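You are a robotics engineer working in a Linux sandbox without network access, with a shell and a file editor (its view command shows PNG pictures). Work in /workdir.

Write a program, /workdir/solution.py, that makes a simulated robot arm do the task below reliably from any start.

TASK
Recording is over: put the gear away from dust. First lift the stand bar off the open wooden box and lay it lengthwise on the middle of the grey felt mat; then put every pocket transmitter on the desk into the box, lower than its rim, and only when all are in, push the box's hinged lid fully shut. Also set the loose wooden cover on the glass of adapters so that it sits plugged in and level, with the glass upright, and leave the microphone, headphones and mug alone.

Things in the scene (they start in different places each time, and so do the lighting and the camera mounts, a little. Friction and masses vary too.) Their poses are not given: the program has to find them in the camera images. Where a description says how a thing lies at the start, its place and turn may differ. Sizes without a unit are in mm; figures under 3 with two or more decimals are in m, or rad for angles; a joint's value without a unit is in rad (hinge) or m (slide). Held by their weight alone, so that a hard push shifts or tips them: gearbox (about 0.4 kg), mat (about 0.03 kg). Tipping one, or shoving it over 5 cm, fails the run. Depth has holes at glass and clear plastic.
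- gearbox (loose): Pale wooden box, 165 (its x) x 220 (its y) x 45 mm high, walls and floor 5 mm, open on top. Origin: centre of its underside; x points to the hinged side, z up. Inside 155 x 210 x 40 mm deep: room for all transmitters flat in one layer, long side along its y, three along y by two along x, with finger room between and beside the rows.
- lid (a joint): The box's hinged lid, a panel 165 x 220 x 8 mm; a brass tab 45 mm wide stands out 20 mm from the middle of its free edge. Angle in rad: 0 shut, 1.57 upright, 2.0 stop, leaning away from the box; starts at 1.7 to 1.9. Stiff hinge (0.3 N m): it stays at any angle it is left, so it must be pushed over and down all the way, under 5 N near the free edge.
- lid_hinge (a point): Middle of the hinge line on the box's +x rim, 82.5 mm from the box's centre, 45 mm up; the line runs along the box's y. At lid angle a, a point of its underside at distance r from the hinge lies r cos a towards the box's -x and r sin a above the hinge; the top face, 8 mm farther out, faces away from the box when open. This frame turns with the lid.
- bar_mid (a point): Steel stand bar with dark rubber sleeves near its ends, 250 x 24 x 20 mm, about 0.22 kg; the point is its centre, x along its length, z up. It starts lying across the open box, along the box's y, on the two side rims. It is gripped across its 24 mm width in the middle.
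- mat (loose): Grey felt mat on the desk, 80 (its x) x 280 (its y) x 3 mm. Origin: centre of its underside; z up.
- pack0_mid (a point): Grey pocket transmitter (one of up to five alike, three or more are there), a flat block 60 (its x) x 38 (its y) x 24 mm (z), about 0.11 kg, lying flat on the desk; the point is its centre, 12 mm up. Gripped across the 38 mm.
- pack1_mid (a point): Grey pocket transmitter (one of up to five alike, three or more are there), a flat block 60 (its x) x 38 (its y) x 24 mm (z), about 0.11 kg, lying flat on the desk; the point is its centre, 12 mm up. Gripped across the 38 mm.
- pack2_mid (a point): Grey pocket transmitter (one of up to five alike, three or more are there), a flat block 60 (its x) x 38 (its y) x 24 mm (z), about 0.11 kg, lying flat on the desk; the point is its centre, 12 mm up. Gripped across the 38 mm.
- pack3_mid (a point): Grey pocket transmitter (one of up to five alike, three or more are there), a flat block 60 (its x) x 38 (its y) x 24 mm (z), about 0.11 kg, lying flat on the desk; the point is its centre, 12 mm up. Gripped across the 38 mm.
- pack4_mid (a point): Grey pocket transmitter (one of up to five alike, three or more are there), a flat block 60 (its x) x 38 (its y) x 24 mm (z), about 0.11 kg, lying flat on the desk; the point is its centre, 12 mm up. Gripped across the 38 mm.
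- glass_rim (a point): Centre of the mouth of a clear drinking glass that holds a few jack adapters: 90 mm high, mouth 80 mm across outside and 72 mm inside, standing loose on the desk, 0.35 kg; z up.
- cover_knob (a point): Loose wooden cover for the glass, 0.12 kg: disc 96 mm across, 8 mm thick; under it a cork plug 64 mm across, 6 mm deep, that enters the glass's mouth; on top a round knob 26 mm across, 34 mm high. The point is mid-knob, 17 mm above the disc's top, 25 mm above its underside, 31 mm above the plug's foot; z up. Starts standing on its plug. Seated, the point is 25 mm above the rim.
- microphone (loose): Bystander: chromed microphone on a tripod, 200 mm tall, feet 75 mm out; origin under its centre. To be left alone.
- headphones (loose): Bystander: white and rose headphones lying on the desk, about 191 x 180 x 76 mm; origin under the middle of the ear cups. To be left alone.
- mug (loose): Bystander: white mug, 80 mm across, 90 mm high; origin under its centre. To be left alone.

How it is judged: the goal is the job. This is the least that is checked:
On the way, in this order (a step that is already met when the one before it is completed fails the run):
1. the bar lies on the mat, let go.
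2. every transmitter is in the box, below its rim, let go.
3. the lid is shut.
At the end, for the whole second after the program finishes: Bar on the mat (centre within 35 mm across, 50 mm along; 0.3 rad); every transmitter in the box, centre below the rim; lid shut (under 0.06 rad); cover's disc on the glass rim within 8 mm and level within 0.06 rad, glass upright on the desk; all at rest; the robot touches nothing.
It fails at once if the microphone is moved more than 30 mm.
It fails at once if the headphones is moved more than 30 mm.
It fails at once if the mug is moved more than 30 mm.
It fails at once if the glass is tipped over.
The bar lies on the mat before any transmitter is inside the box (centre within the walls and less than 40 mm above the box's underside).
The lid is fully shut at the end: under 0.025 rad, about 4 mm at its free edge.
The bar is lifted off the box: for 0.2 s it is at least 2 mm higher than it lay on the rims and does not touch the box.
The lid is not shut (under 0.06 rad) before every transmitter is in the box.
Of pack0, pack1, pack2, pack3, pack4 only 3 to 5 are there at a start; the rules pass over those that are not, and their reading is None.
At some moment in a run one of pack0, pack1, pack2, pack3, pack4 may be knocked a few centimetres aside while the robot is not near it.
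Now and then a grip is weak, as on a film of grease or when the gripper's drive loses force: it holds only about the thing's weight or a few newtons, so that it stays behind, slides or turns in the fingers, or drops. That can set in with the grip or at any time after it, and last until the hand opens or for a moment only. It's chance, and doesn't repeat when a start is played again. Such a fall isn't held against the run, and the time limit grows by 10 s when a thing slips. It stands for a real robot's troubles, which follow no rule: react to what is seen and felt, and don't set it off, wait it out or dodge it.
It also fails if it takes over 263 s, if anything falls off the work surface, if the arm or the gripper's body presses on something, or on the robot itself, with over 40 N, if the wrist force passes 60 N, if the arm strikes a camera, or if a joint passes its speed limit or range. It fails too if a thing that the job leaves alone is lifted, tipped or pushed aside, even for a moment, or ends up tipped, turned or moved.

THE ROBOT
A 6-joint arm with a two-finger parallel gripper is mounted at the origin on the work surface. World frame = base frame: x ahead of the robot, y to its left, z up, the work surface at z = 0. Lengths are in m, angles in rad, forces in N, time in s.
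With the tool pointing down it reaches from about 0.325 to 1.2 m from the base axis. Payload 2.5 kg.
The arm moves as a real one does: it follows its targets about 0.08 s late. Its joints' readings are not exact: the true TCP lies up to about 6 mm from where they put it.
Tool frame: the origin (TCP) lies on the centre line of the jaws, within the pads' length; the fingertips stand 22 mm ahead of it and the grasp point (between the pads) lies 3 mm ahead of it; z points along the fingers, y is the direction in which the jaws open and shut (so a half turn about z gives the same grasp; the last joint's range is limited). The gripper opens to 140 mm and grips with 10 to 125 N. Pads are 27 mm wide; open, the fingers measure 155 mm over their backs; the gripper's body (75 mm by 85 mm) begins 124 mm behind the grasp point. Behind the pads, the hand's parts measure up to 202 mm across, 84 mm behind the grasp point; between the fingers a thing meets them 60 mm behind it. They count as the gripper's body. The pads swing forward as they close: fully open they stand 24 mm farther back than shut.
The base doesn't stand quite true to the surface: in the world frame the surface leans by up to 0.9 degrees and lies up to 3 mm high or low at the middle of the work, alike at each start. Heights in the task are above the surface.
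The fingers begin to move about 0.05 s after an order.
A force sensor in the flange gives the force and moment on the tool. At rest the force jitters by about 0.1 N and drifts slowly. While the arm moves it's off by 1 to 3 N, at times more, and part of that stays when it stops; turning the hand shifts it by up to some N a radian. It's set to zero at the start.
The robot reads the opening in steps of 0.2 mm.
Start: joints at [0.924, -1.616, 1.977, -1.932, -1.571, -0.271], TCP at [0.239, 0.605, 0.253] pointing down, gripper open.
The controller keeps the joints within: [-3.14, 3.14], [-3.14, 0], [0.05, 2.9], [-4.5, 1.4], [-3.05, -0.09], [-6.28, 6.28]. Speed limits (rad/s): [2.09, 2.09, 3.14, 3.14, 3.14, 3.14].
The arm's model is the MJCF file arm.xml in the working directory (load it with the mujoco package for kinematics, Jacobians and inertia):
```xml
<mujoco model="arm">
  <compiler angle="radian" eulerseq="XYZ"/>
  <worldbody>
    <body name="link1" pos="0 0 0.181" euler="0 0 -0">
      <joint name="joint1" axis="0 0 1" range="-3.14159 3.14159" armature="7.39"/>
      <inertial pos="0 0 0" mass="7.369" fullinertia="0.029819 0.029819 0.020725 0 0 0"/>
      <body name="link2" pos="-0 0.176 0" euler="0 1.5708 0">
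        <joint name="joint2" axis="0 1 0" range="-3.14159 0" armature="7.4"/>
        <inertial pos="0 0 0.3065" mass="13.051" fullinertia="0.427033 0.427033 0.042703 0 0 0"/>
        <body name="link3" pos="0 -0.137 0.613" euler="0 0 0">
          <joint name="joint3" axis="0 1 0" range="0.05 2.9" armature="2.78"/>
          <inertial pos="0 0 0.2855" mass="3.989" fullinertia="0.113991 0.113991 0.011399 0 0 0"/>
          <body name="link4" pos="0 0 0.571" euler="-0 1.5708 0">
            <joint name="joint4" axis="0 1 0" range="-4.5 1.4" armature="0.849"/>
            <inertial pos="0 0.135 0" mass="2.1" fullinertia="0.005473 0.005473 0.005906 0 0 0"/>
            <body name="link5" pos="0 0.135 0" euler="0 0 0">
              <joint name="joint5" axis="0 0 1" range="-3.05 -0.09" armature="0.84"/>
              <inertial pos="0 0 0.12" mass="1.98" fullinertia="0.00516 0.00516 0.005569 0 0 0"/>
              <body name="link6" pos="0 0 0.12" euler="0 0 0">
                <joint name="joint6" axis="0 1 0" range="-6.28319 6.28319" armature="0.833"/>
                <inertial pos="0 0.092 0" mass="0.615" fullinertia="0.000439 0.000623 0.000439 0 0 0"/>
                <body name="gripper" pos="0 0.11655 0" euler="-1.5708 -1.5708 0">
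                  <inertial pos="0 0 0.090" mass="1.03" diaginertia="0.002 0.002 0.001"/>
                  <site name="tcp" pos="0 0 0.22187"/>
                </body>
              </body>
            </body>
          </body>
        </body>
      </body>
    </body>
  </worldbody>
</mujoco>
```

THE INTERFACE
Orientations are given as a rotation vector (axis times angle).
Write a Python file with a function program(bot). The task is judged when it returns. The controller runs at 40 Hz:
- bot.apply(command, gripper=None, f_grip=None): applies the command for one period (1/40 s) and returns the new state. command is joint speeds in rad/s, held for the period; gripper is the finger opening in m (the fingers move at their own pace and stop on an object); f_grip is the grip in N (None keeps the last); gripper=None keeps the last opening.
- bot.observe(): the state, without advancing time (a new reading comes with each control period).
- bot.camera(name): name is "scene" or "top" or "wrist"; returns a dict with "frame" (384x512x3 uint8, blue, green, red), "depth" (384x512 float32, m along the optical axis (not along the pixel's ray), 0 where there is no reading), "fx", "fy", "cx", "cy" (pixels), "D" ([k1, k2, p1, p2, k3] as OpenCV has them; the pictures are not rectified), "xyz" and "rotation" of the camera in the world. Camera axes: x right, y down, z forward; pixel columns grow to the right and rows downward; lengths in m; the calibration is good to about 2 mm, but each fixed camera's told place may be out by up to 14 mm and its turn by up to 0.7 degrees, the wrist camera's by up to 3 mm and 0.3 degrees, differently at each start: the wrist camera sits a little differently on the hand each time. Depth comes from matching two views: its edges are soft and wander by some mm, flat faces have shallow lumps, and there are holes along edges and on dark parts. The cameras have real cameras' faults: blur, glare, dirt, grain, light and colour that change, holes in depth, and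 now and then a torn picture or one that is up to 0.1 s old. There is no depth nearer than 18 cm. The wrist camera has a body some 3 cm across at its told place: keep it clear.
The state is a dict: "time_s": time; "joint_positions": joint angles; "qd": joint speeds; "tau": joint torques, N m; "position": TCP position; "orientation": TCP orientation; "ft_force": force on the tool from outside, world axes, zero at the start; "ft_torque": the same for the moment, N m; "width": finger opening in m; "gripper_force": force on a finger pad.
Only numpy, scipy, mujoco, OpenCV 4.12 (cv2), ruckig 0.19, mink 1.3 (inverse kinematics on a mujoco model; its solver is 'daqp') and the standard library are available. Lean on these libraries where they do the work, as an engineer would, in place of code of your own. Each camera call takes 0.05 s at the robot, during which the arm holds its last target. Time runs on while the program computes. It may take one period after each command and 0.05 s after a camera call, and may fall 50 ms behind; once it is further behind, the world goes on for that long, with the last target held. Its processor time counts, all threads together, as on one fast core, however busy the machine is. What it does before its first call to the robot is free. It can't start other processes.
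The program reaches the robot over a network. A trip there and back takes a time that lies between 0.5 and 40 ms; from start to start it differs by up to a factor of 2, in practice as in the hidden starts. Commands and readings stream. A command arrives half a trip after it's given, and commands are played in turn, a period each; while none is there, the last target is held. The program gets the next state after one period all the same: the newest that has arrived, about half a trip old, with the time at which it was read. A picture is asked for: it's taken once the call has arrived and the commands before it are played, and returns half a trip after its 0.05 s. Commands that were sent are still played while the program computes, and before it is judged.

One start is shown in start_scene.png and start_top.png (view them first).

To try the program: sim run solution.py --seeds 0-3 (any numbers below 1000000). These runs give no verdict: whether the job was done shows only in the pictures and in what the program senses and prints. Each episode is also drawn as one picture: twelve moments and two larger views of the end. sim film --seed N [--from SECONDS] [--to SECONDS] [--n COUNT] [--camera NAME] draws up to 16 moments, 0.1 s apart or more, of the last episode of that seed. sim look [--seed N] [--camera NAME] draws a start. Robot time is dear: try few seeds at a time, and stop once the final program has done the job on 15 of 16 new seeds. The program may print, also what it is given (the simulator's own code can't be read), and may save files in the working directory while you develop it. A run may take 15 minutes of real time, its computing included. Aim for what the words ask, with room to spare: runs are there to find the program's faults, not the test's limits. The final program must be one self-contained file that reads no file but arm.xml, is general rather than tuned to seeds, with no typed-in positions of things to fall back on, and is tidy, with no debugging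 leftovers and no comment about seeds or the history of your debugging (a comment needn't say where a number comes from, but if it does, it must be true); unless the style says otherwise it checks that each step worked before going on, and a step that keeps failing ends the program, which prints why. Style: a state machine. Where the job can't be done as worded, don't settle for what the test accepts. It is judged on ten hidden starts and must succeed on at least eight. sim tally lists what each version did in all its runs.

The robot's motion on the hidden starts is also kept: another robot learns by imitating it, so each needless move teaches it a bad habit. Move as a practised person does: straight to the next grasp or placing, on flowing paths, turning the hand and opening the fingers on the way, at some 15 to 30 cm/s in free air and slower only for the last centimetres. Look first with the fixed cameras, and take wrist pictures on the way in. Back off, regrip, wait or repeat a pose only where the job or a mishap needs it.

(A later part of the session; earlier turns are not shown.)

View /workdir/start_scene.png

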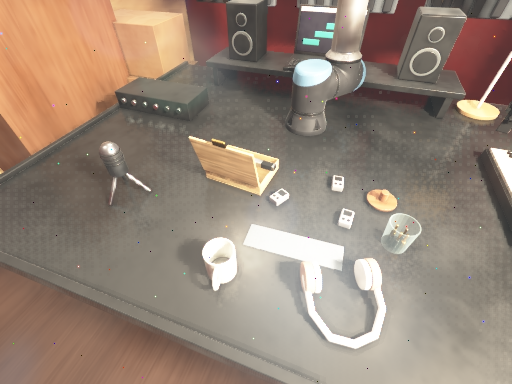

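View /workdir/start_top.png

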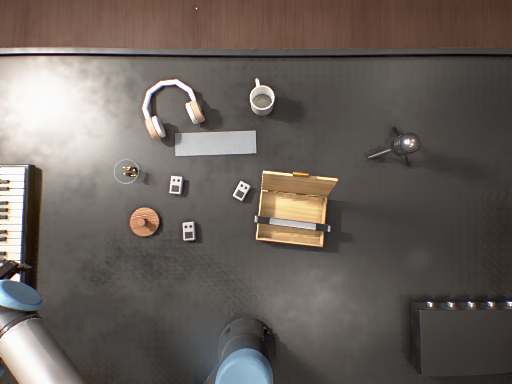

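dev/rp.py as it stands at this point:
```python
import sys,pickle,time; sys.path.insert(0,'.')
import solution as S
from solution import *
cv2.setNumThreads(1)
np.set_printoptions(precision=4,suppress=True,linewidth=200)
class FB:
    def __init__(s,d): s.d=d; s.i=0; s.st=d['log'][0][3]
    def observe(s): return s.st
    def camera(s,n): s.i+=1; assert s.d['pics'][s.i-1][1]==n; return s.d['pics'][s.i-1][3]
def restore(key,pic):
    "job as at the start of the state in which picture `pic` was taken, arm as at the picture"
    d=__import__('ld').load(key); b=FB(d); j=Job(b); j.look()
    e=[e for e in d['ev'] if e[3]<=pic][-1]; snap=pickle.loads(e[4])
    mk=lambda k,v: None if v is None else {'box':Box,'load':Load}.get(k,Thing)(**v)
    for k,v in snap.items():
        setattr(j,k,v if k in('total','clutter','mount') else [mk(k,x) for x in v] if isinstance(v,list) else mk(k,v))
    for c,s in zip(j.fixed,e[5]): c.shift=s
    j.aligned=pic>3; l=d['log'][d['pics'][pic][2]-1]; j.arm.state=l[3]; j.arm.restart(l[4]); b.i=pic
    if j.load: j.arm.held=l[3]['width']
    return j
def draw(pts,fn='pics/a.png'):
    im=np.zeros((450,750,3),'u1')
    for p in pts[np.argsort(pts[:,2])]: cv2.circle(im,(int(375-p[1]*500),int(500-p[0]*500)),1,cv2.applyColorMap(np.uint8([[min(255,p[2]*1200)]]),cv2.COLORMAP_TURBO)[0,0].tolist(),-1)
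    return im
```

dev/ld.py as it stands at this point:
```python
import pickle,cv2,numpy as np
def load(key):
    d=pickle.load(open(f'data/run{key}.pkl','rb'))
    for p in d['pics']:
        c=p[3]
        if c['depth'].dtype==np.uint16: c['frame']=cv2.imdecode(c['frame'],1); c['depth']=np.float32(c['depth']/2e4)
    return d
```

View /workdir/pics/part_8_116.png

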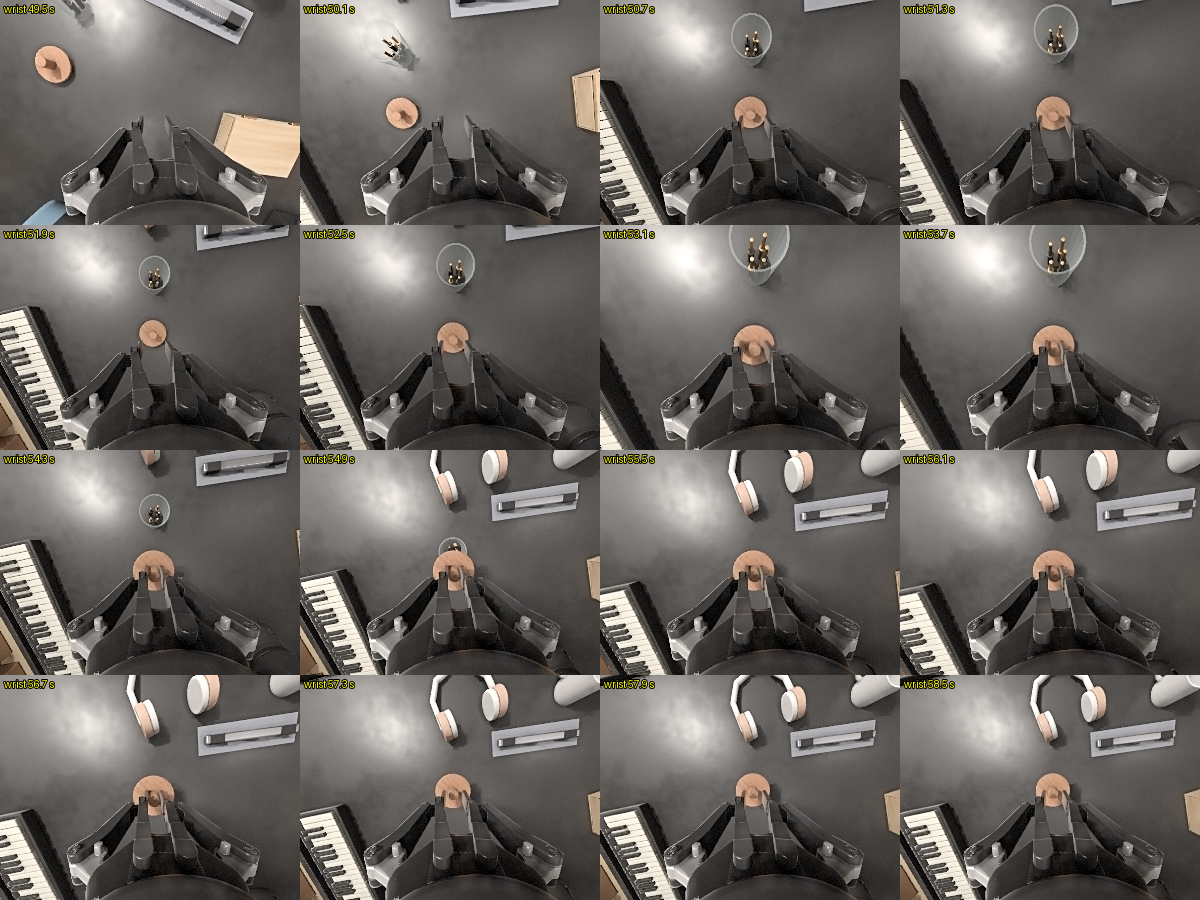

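```bash
cd /workdir && cat > /tmp/h.py <<'EOF'
import sys,glob; sys.path.insert(0,'dev')
from rp import *
import ld
for f in sorted(glob.glob('data/run*.pkl')):
    key=f[8:-4]
    try:
        d=ld.load(key); i=[k for k,p in enumerate(d['pics']) if p[0]=='fetch_cover'][0]; j=restore(key,i); v=j.look()
    except Exception as e: continue
    g=Grid(j.cover.xy,.103,.003); s=g.match(v.raised(g),DISC,.012)[0].max()
    s2=g.match(v.level(g,.014,.007,.045),DISC,.012)[0].max()
    c=j.locate_cover(v,j.cover.xy,.04)
    print(key,'peak %.2f alt %.2f'%(s,s2),c and ('%.2f top %.1f'%(c.score,c.top*1e3),c.slope))
EOF
python /tmp/h.py
```

```text
02682 peak 0.63 alt 0.77 ('0.99 top 13.9', array([-0.001 ,  0.0005]))
10780 peak 0.65 alt 0.76 ('1.00 top 14.1', array([ 0.005 , -0.0002]))
16968 peak 0.62 alt 0.76 ('1.00 top 14.1', array([-0.0005, -0.0045]))
23587 peak 0.68 alt 0.82 ('0.99 top 14.0', array([-0.0006,  0.0005]))
23935 peak 0.69 alt 0.85 ('0.99 top 14.0', array([-0.0008, -0.0003]))
40413 peak 0.72 alt 0.82 ('1.00 top 14.2', array([ 0.001 , -0.0025]))
48412 peak 0.71 alt 0.84 ('1.00 top 14.1', array([ 0.0029, -0.0027]))
51161 peak 0.71 alt 0.85 ('1.00 top 14.0', array([-0.003 , -0.0002]))
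63554 peak 0.67 alt 0.83 ('0.99 top 14.0', array([0.0002, 0.001 ]))
63897 peak 0.65 alt 0.78 ('0.99 top 14.1', array([0.0008, 0.0004]))
74419 peak 0.67 alt 0.82 ('0.99 top 13.9', array([-0.0007,  0.0026]))
75772 peak 0.69 alt 0.83 ('1.00 top 14.1', array([-0.0012, -0.    ]))
76487 peak 0.66 alt 0.79 ('1.00 top 14.1', array([-0.0011,  0.0025]))
85673 peak 0.63 alt 0.76 ('0.99 top 13.9', array([0.0024, 0.0007]))
85739 peak 0.67 alt 0.77 ('1.00 top 14.1', array([-0.001 ,  0.0005]))
89621 peak 0.66 alt 0.80 ('1.00 top 14.1', array([-0.0038, -0.0033]))
94131 peak 0.60 alt 0.77 ('0.98 top 13.9', array([ 0.0017, -0.003 ]))
```

```bash
cd /workdir && sim run solution.py --seeds 120-123
```

```text
seed 120: ran (47.43 s, 1.54 s of it while the program computed)
  peaks (forces smoothed over 0.04 s; joint_speed as a share of its limit): {'wrist_N': 16.55, 'joint_speed': 0.63}
  printed:
    Done: bar on the mat, 3 transmitters in the box, lid shut, cover on the glass.
seed 121: ran (51.74 s, 1.68 s of it while the program computed)
  peaks (forces smoothed over 0.04 s; joint_speed as a share of its limit): {'wrist_N': 12.01, 'joint_speed': 0.62}
  printed:
    Done: bar on the mat, 3 transmitters in the box, lid shut, cover on the glass.
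seed 122: ran (55.48 s, 2.25 s of it while the program computed)
  peaks (forces smoothed over 0.04 s; joint_speed as a share of its limit): {'wrist_N': 18.45, 'joint_speed': 0.64}
  printed:
    Done: bar on the mat, 4 transmitters in the box, lid shut, cover on the glass.
seed 123: ran (63.13 s, 1.72 s of it while the program computed)
  peaks (forces smoothed over 0.04 s; joint_speed as a share of its limit): {'wrist_N': 15.28, 'joint_speed': 0.63}
  printed:
    5.9 s, lay_bar: it slipped in the fingers
    Done: bar on the mat, 5 transmitters in the box, lid shut, cover on the glass.
seed 120 drawn, picture: /workdir/pics/film_102_120.png
seed 121 drawn, picture: /workdir/pics/film_102_121.png
seed 122 drawn, picture: /workdir/pics/film_102_122.png
seed 123 drawn, picture: /workdir/pics/film_102_123.png
4 run
```

View /workdir/pics/film_102_120.png

View /workdir/pics/film_102_121.png

View /workdir/pics/film_102_122.png

View /workdir/pics/film_102_123.png

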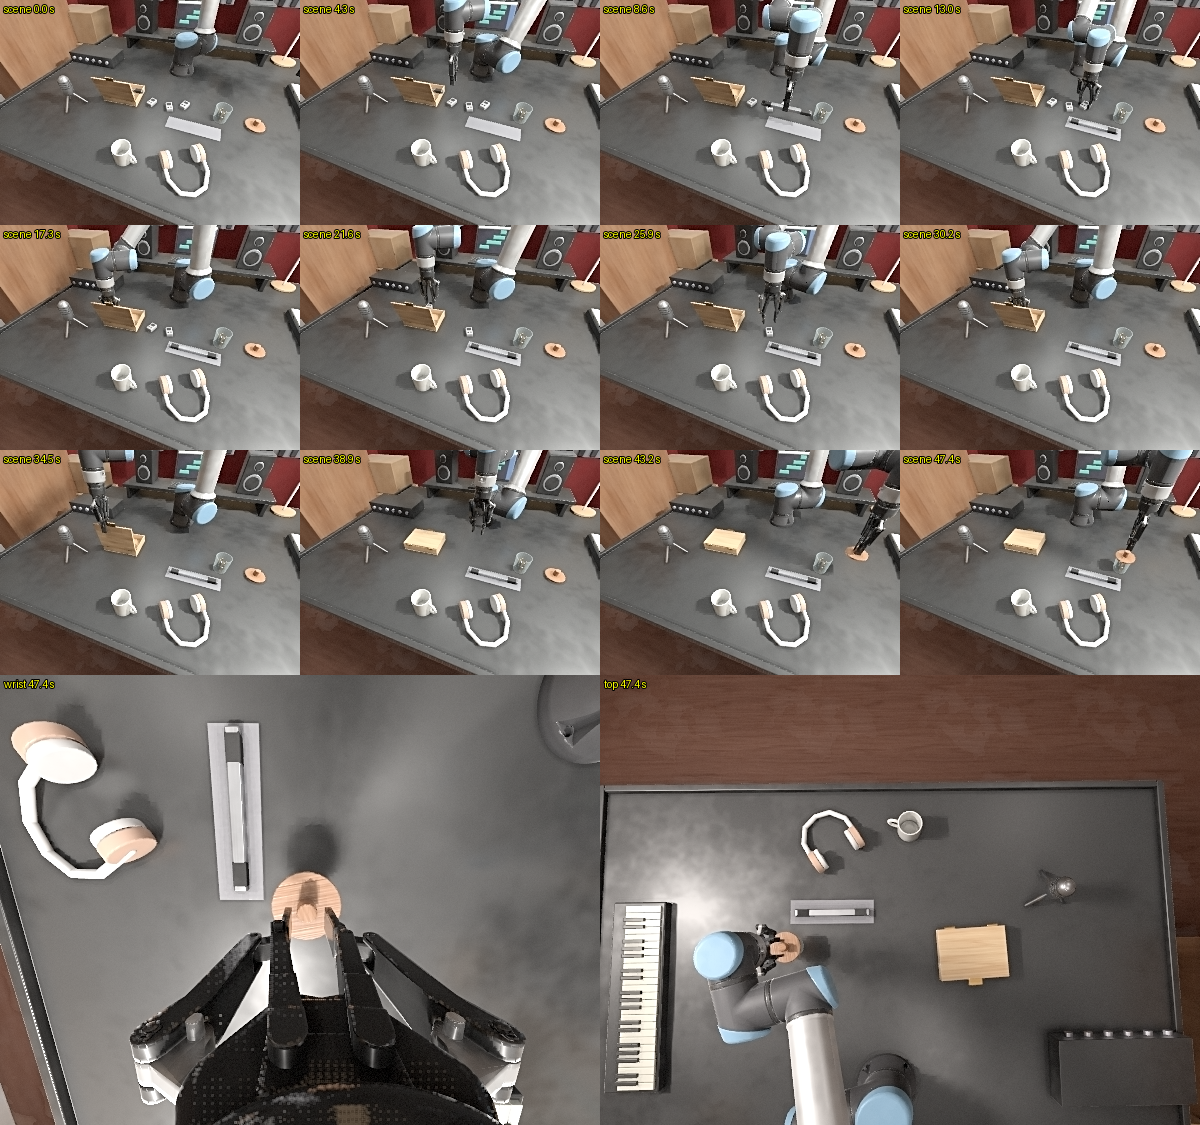

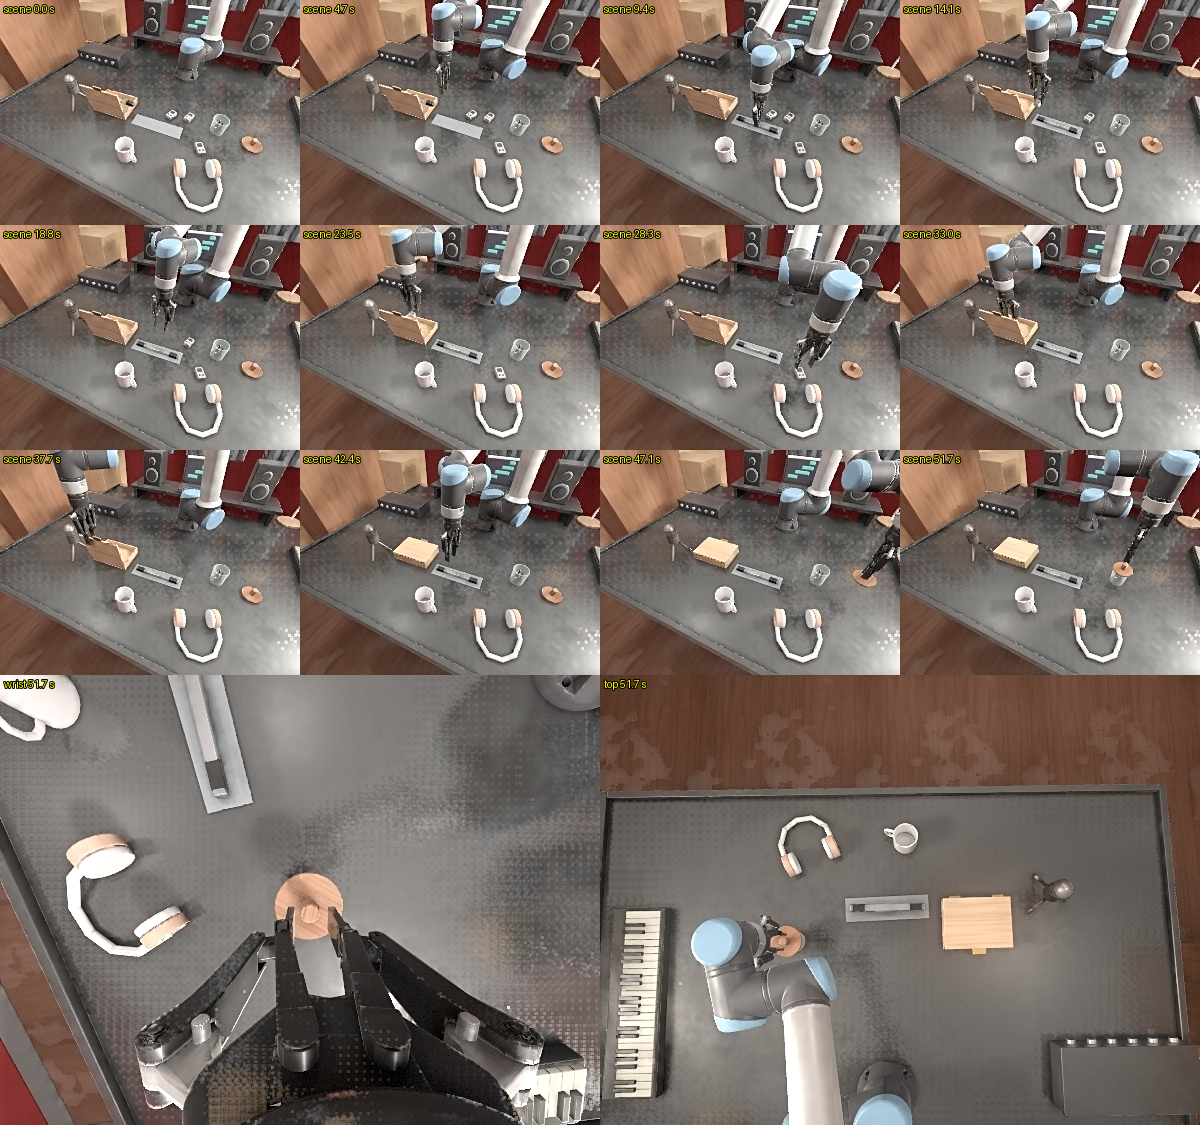

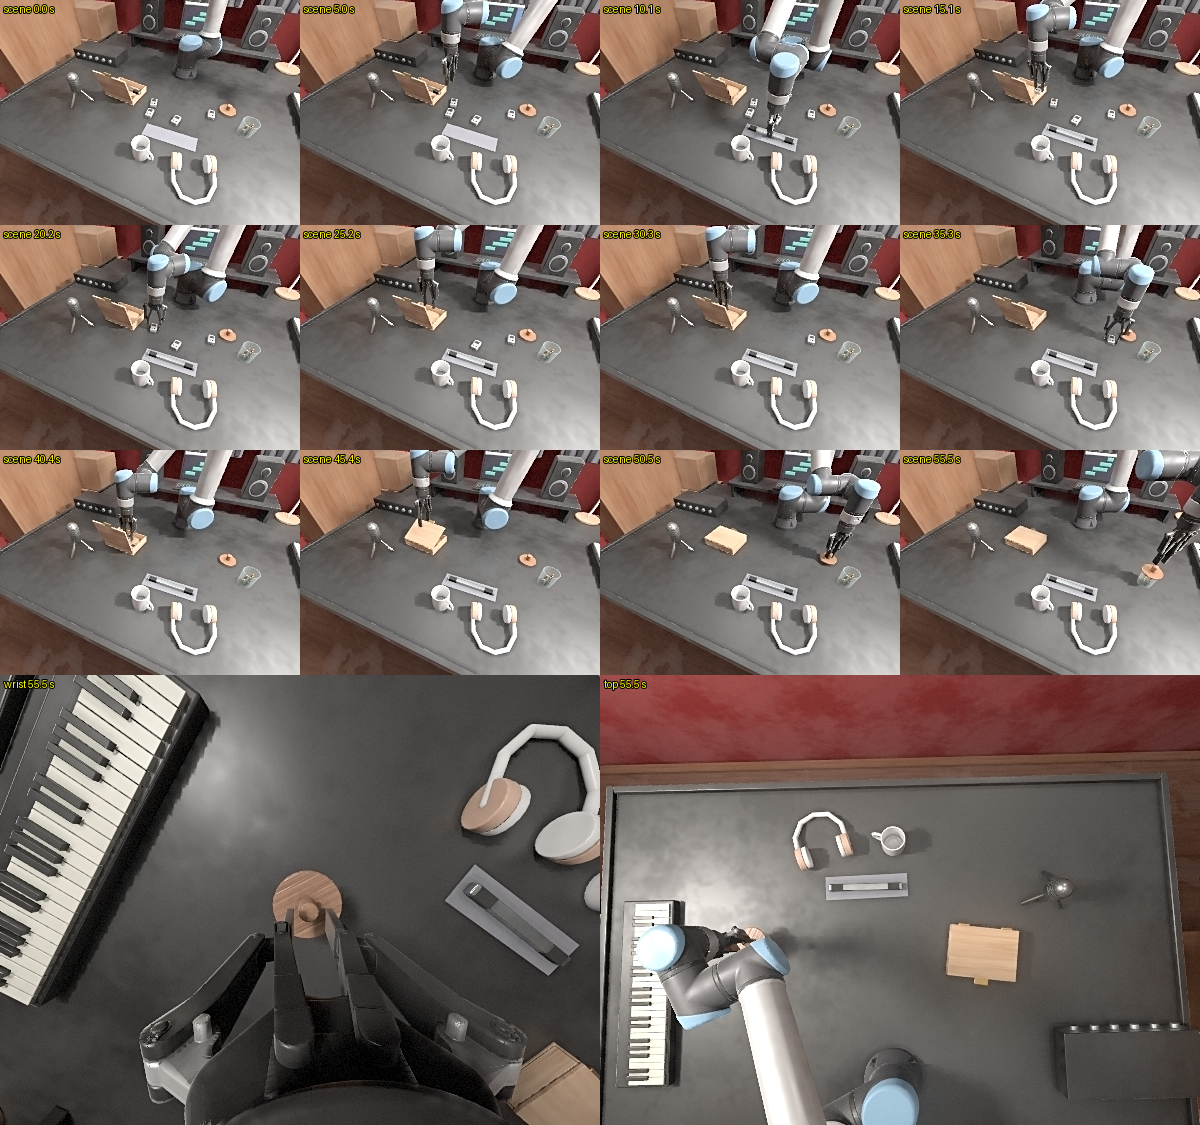

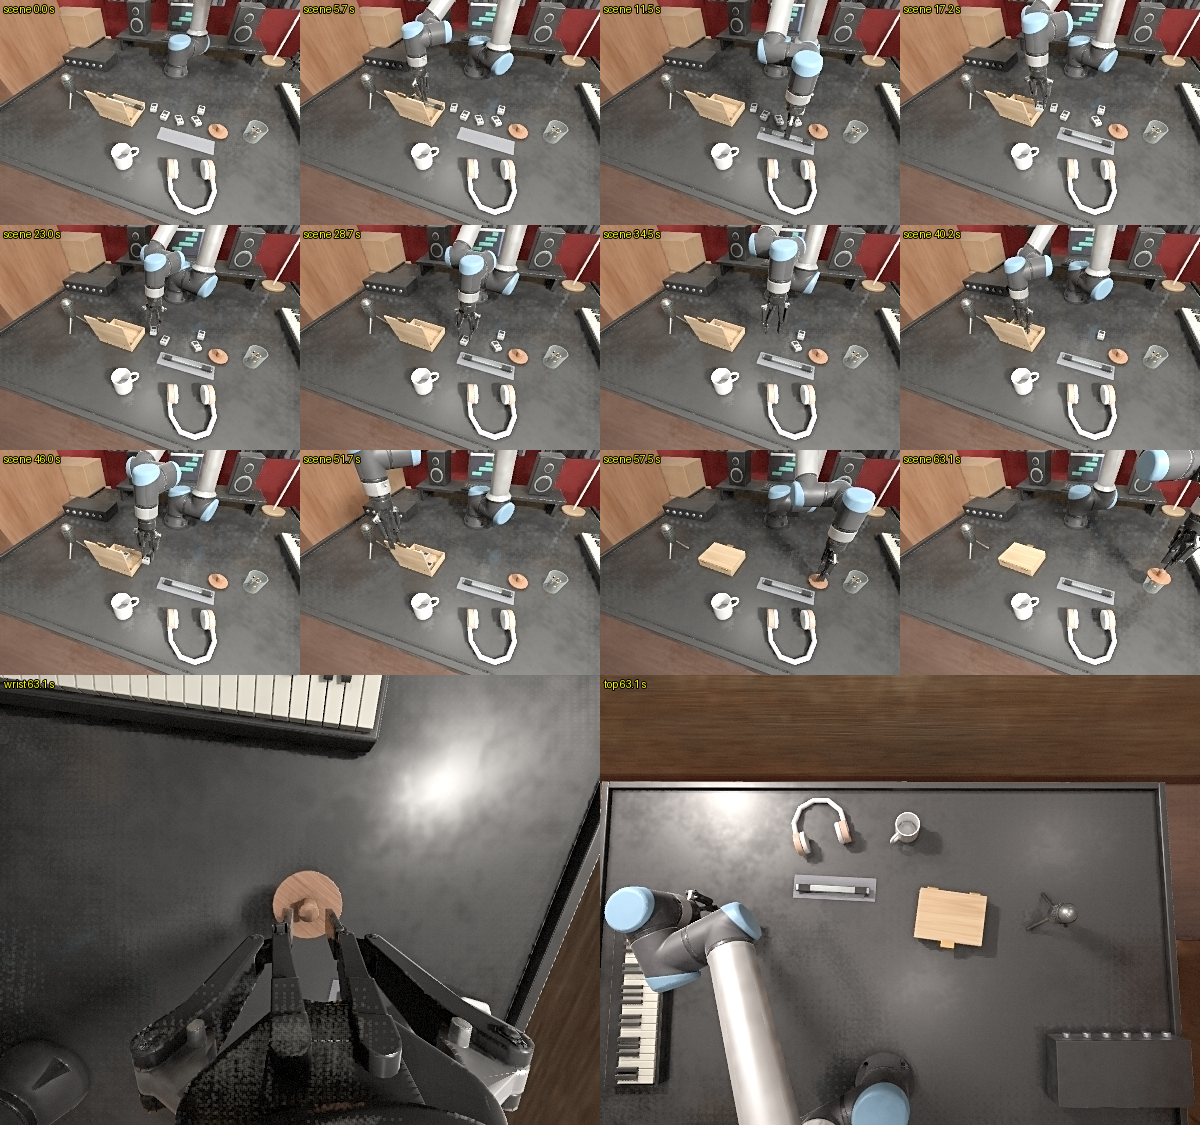

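```bash
cd /workdir && sim run solution.py --seeds 124-127; sim tally | tail -9; md5sum solution.py
```

```text
seed 124: ran (44.79 s, 1.43 s of it while the program computed)
  peaks (forces smoothed over 0.04 s; joint_speed as a share of its limit): {'wrist_N': 14.75, 'joint_speed': 0.62}
  printed:
    Done: bar on the mat, 3 transmitters in the box, lid shut, cover on the glass.
seed 125: ran (59.69 s, 1.75 s of it while the program computed)
  peaks (forces smoothed over 0.04 s; joint_speed as a share of its limit): {'wrist_N': 17.65, 'joint_speed': 0.58}
  printed:
    Done: bar on the mat, 5 transmitters in the box, lid shut, cover on the glass.
seed 126: ran (61.37 s, 1.67 s of it while the program computed)
  peaks (forces smoothed over 0.04 s; joint_speed as a share of its limit): {'wrist_N': 16.05, 'joint_speed': 0.59}
  printed:
    Done: bar on the mat, 5 transmitters in the box, lid shut, cover on the glass.
seed 127: ran (74.58 s, 2.94 s of it while the program computed)
  peaks (forces smoothed over 0.04 s; joint_speed as a share of its limit): {'wrist_N': 15.83, 'joint_speed': 0.63}
  printed:
    29.5 s, fetch_pack: the transmitter is not where it was seen
    31.7 s, fetch_pack: the transmitter is not where it was seen
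    Done: bar on the mat, 5 transmitters in the box, lid shut, cover on the glass.
seed 124 drawn, picture: /workdir/pics/film_106_124.png
seed 125 drawn, picture: /workdir/pics/film_106_125.png
seed 126 drawn, picture: /workdir/pics/film_106_126.png
seed 127 drawn, picture: /workdir/pics/film_106_127.png
4 run
version 16, dev/run.py: 4 runs, on seeds 21-22,24-25; peak wrist force 72 N, highest fall 72 mm, largest shift of a thing to be left alone 0 mm
version 17, dev/run.py: 4 runs, on seeds 21-22,25-26; peak wrist force 25 N, highest fall 196 mm, largest shift of a thing to be left alone 1 mm
version 18, solution.py: 4 runs, on seeds 100-103; peak wrist force 19 N, highest fall 0 mm, largest shift of a thing to be left alone 0 mm
version 19, dev/cap101.py: 1 runs, on seeds 101; peak wrist force 0 N, highest fall 0 mm, largest shift of a thing to be left alone 0 mm
version 20, dev/cap2.py: 24 runs, on seeds 200-223; peak wrist force 0 N, highest fall 0 mm, largest shift of a thing to be left alone 0 mm
version 21, solution.py: 8 runs, on seeds 104-111; peak wrist force 17 N, highest fall 1 mm, largest shift of a thing to be left alone 0 mm
version 22, dev/cap111.py: 1 runs, on seeds 111; peak wrist force 0 N, highest fall 0 mm, largest shift of a thing to be left alone 0 mm
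version 23, dev/run.py: 2 runs, on seeds 110-111; peak wrist force 16 N, highest fall 1 mm, largest shift of a thing to be left alone 0 mm
version 24, solution.py as it stands: 16 runs, on seeds 112-127; peak wrist force 19 N, highest fall 0 mm, largest shift of a thing to be left alone 0 mm
a07b3467d6ed431da7efd9373a88d130  solution.py
```

View /workdir/pics/film_106_124.png

View /workdir/pics/film_106_125.png

View /workdir/pics/film_106_126.png

View /workdir/pics/film_106_127.png

```bash
cd /workdir && sim film --seed 127 --from 26 --to 41 --n 16 --camera wrist
```

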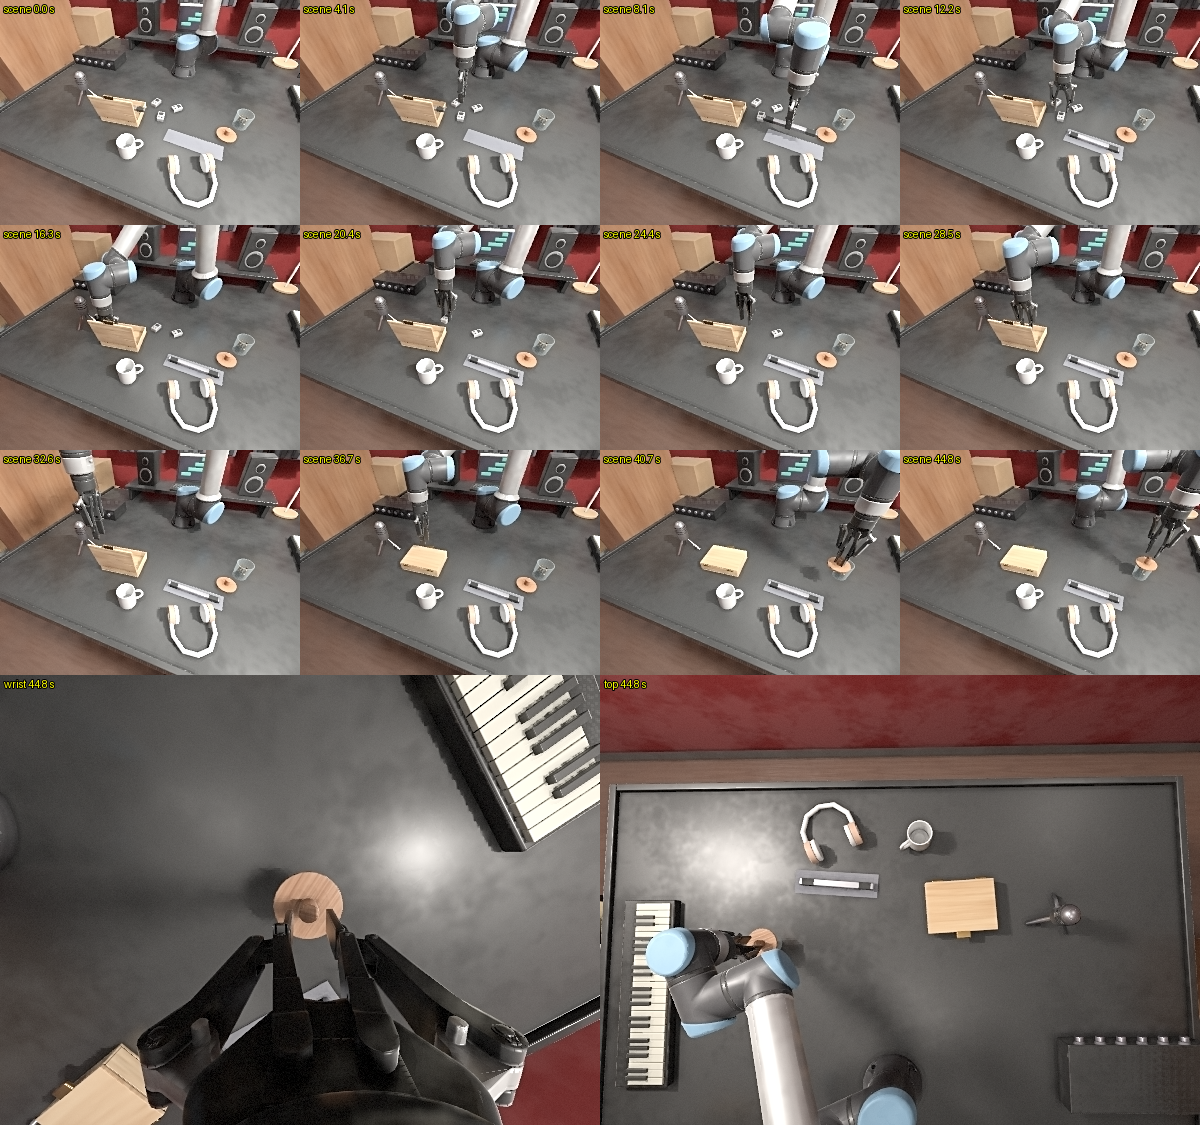

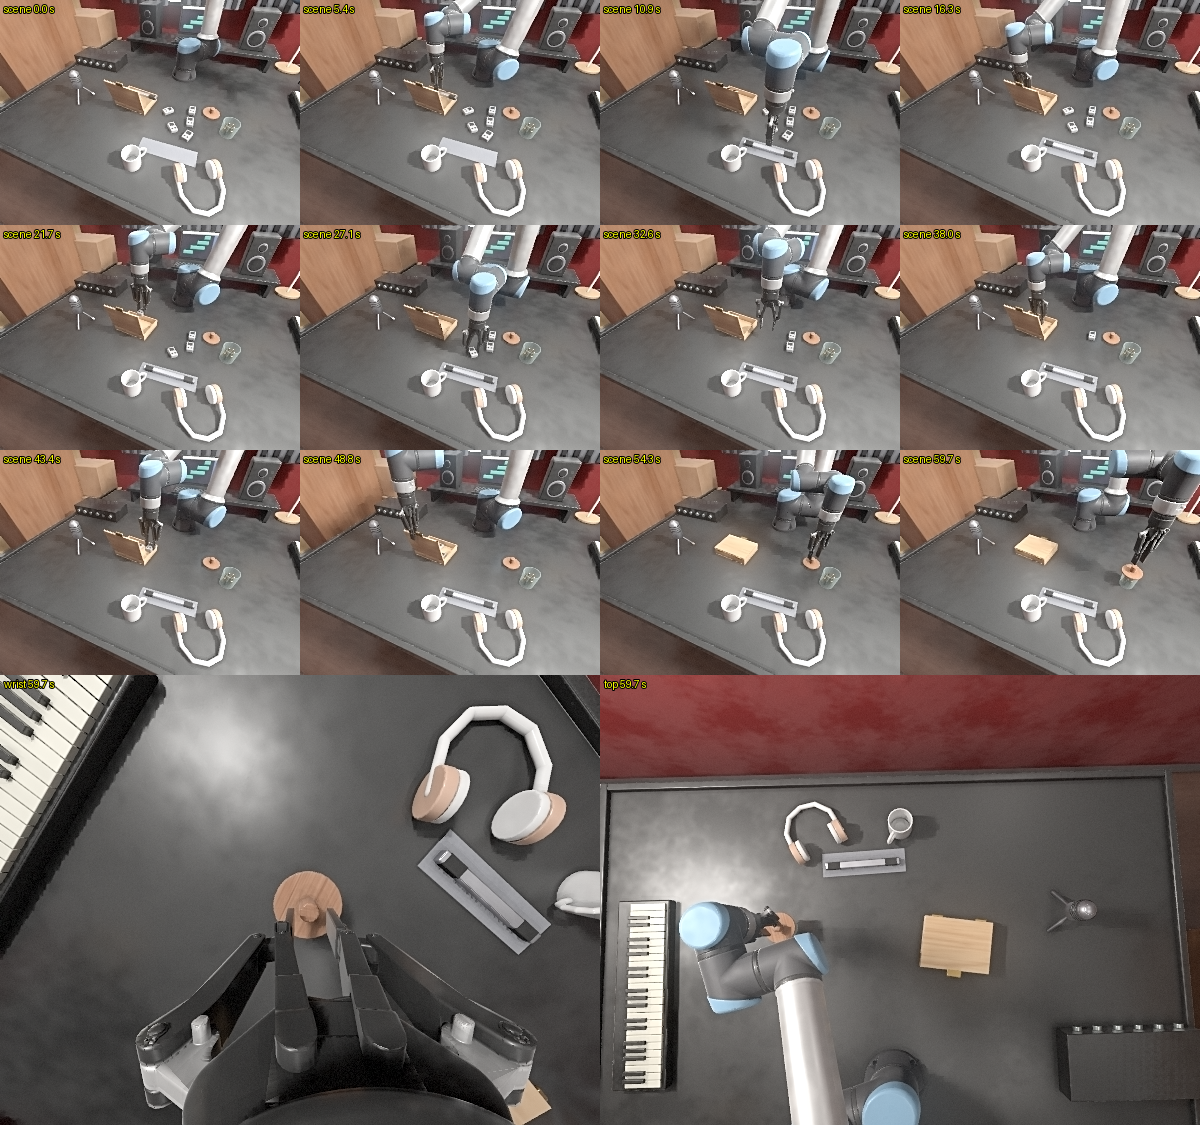

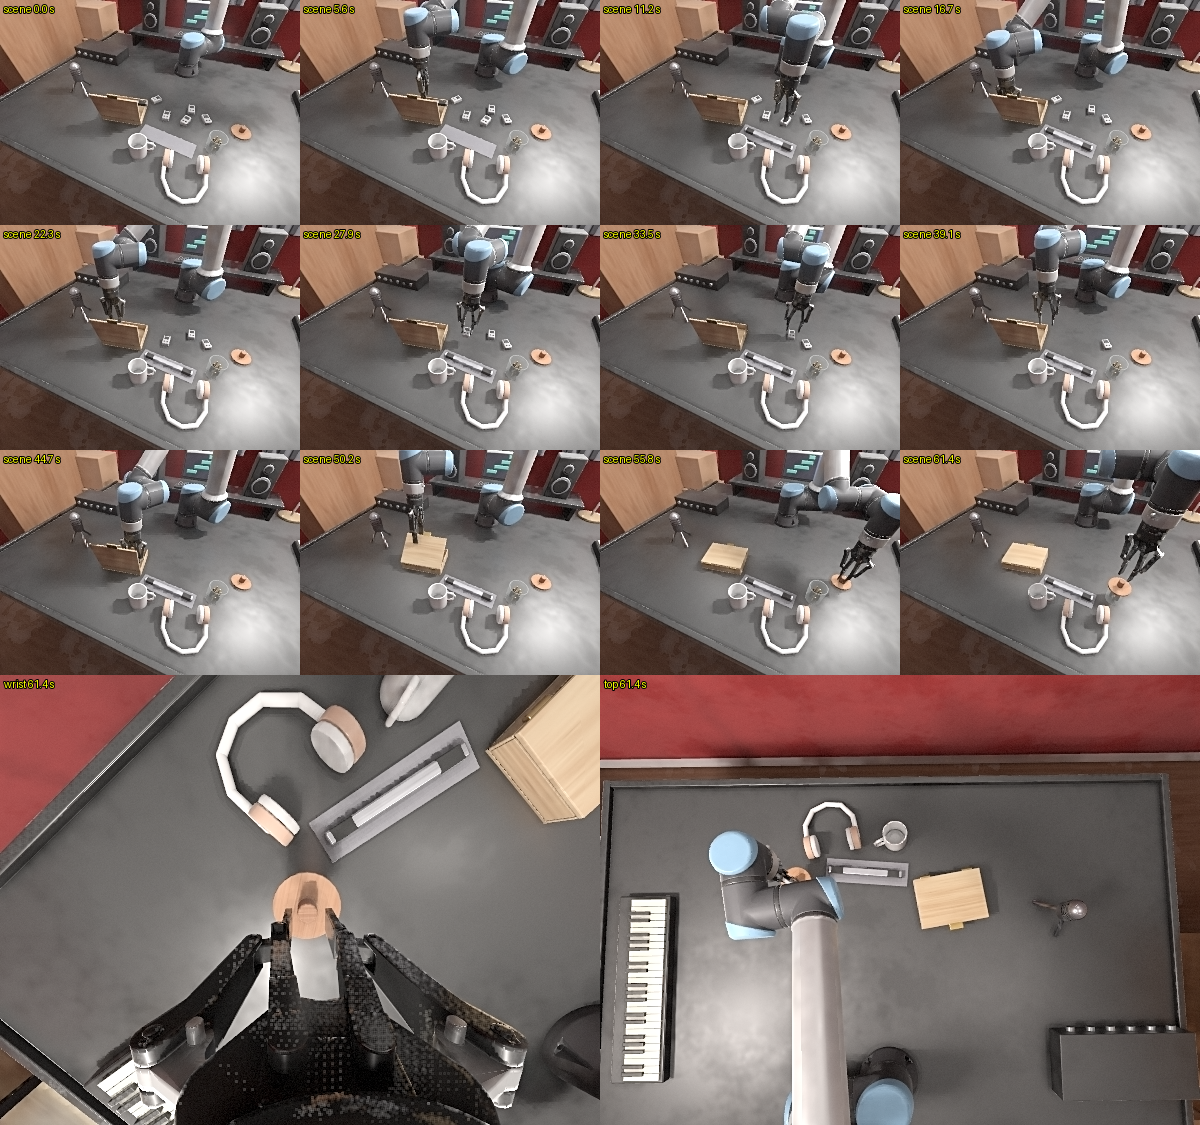

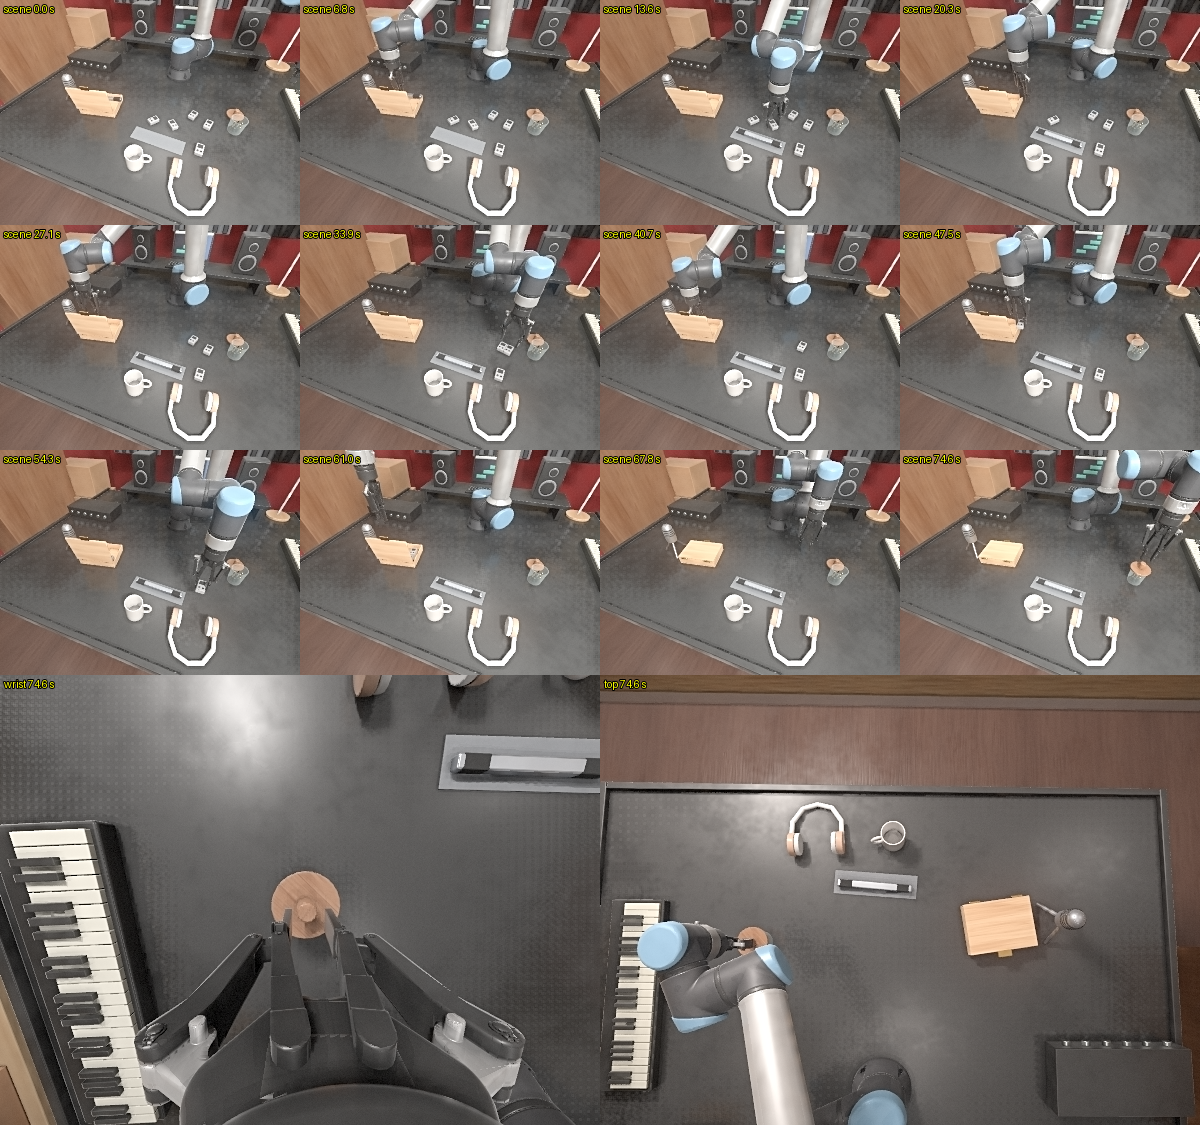

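```text
picture: /workdir/pics/part_9_127.png
```

View /workdir/pics/part_9_127.png

```bash
cd /workdir && grep -n -i "seed\|debug\|open(\|pickle\|print" solution.py; python - <<'EOF'
import ast,re
s=open('solution.py').read(); t=ast.parse(s)
names=[n.name for n in ast.walk(t) if isinstance(n,(ast.FunctionDef,ast.ClassDef))]+[x.id for n in t.body if isinstance(n,ast.Assign) for x in ast.walk(n.targets[0]) if isinstance(x,ast.Name)]+[a.asname or a.name for n in t.body if isinstance(n,(ast.Import,ast.ImportFrom)) for a in n.names]
print([n for n in names if len(re.findall(r'\b'+n+r'\b',s))<2])
EOF
```

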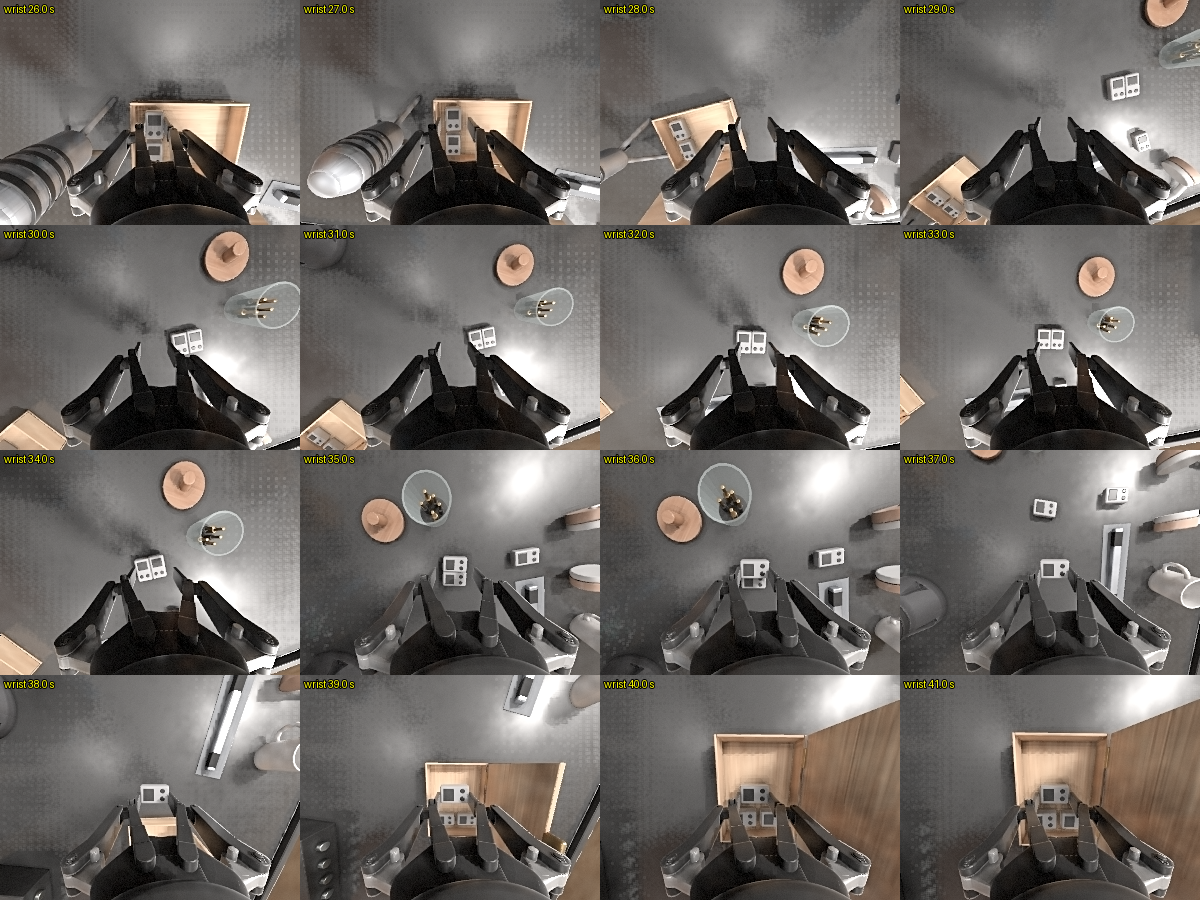

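```text
877:                print(f"Giving up: {state.__name__} keeps failing ({reason}).")
883:                print(f"{self.arm.state['time_s']:.1f} s, {state.__name__}: {reason}")
887:        print(f"Done: bar on the mat, {len(self.stowed)} transmitters in the box, lid shut, cover on the glass.")
['program']
```

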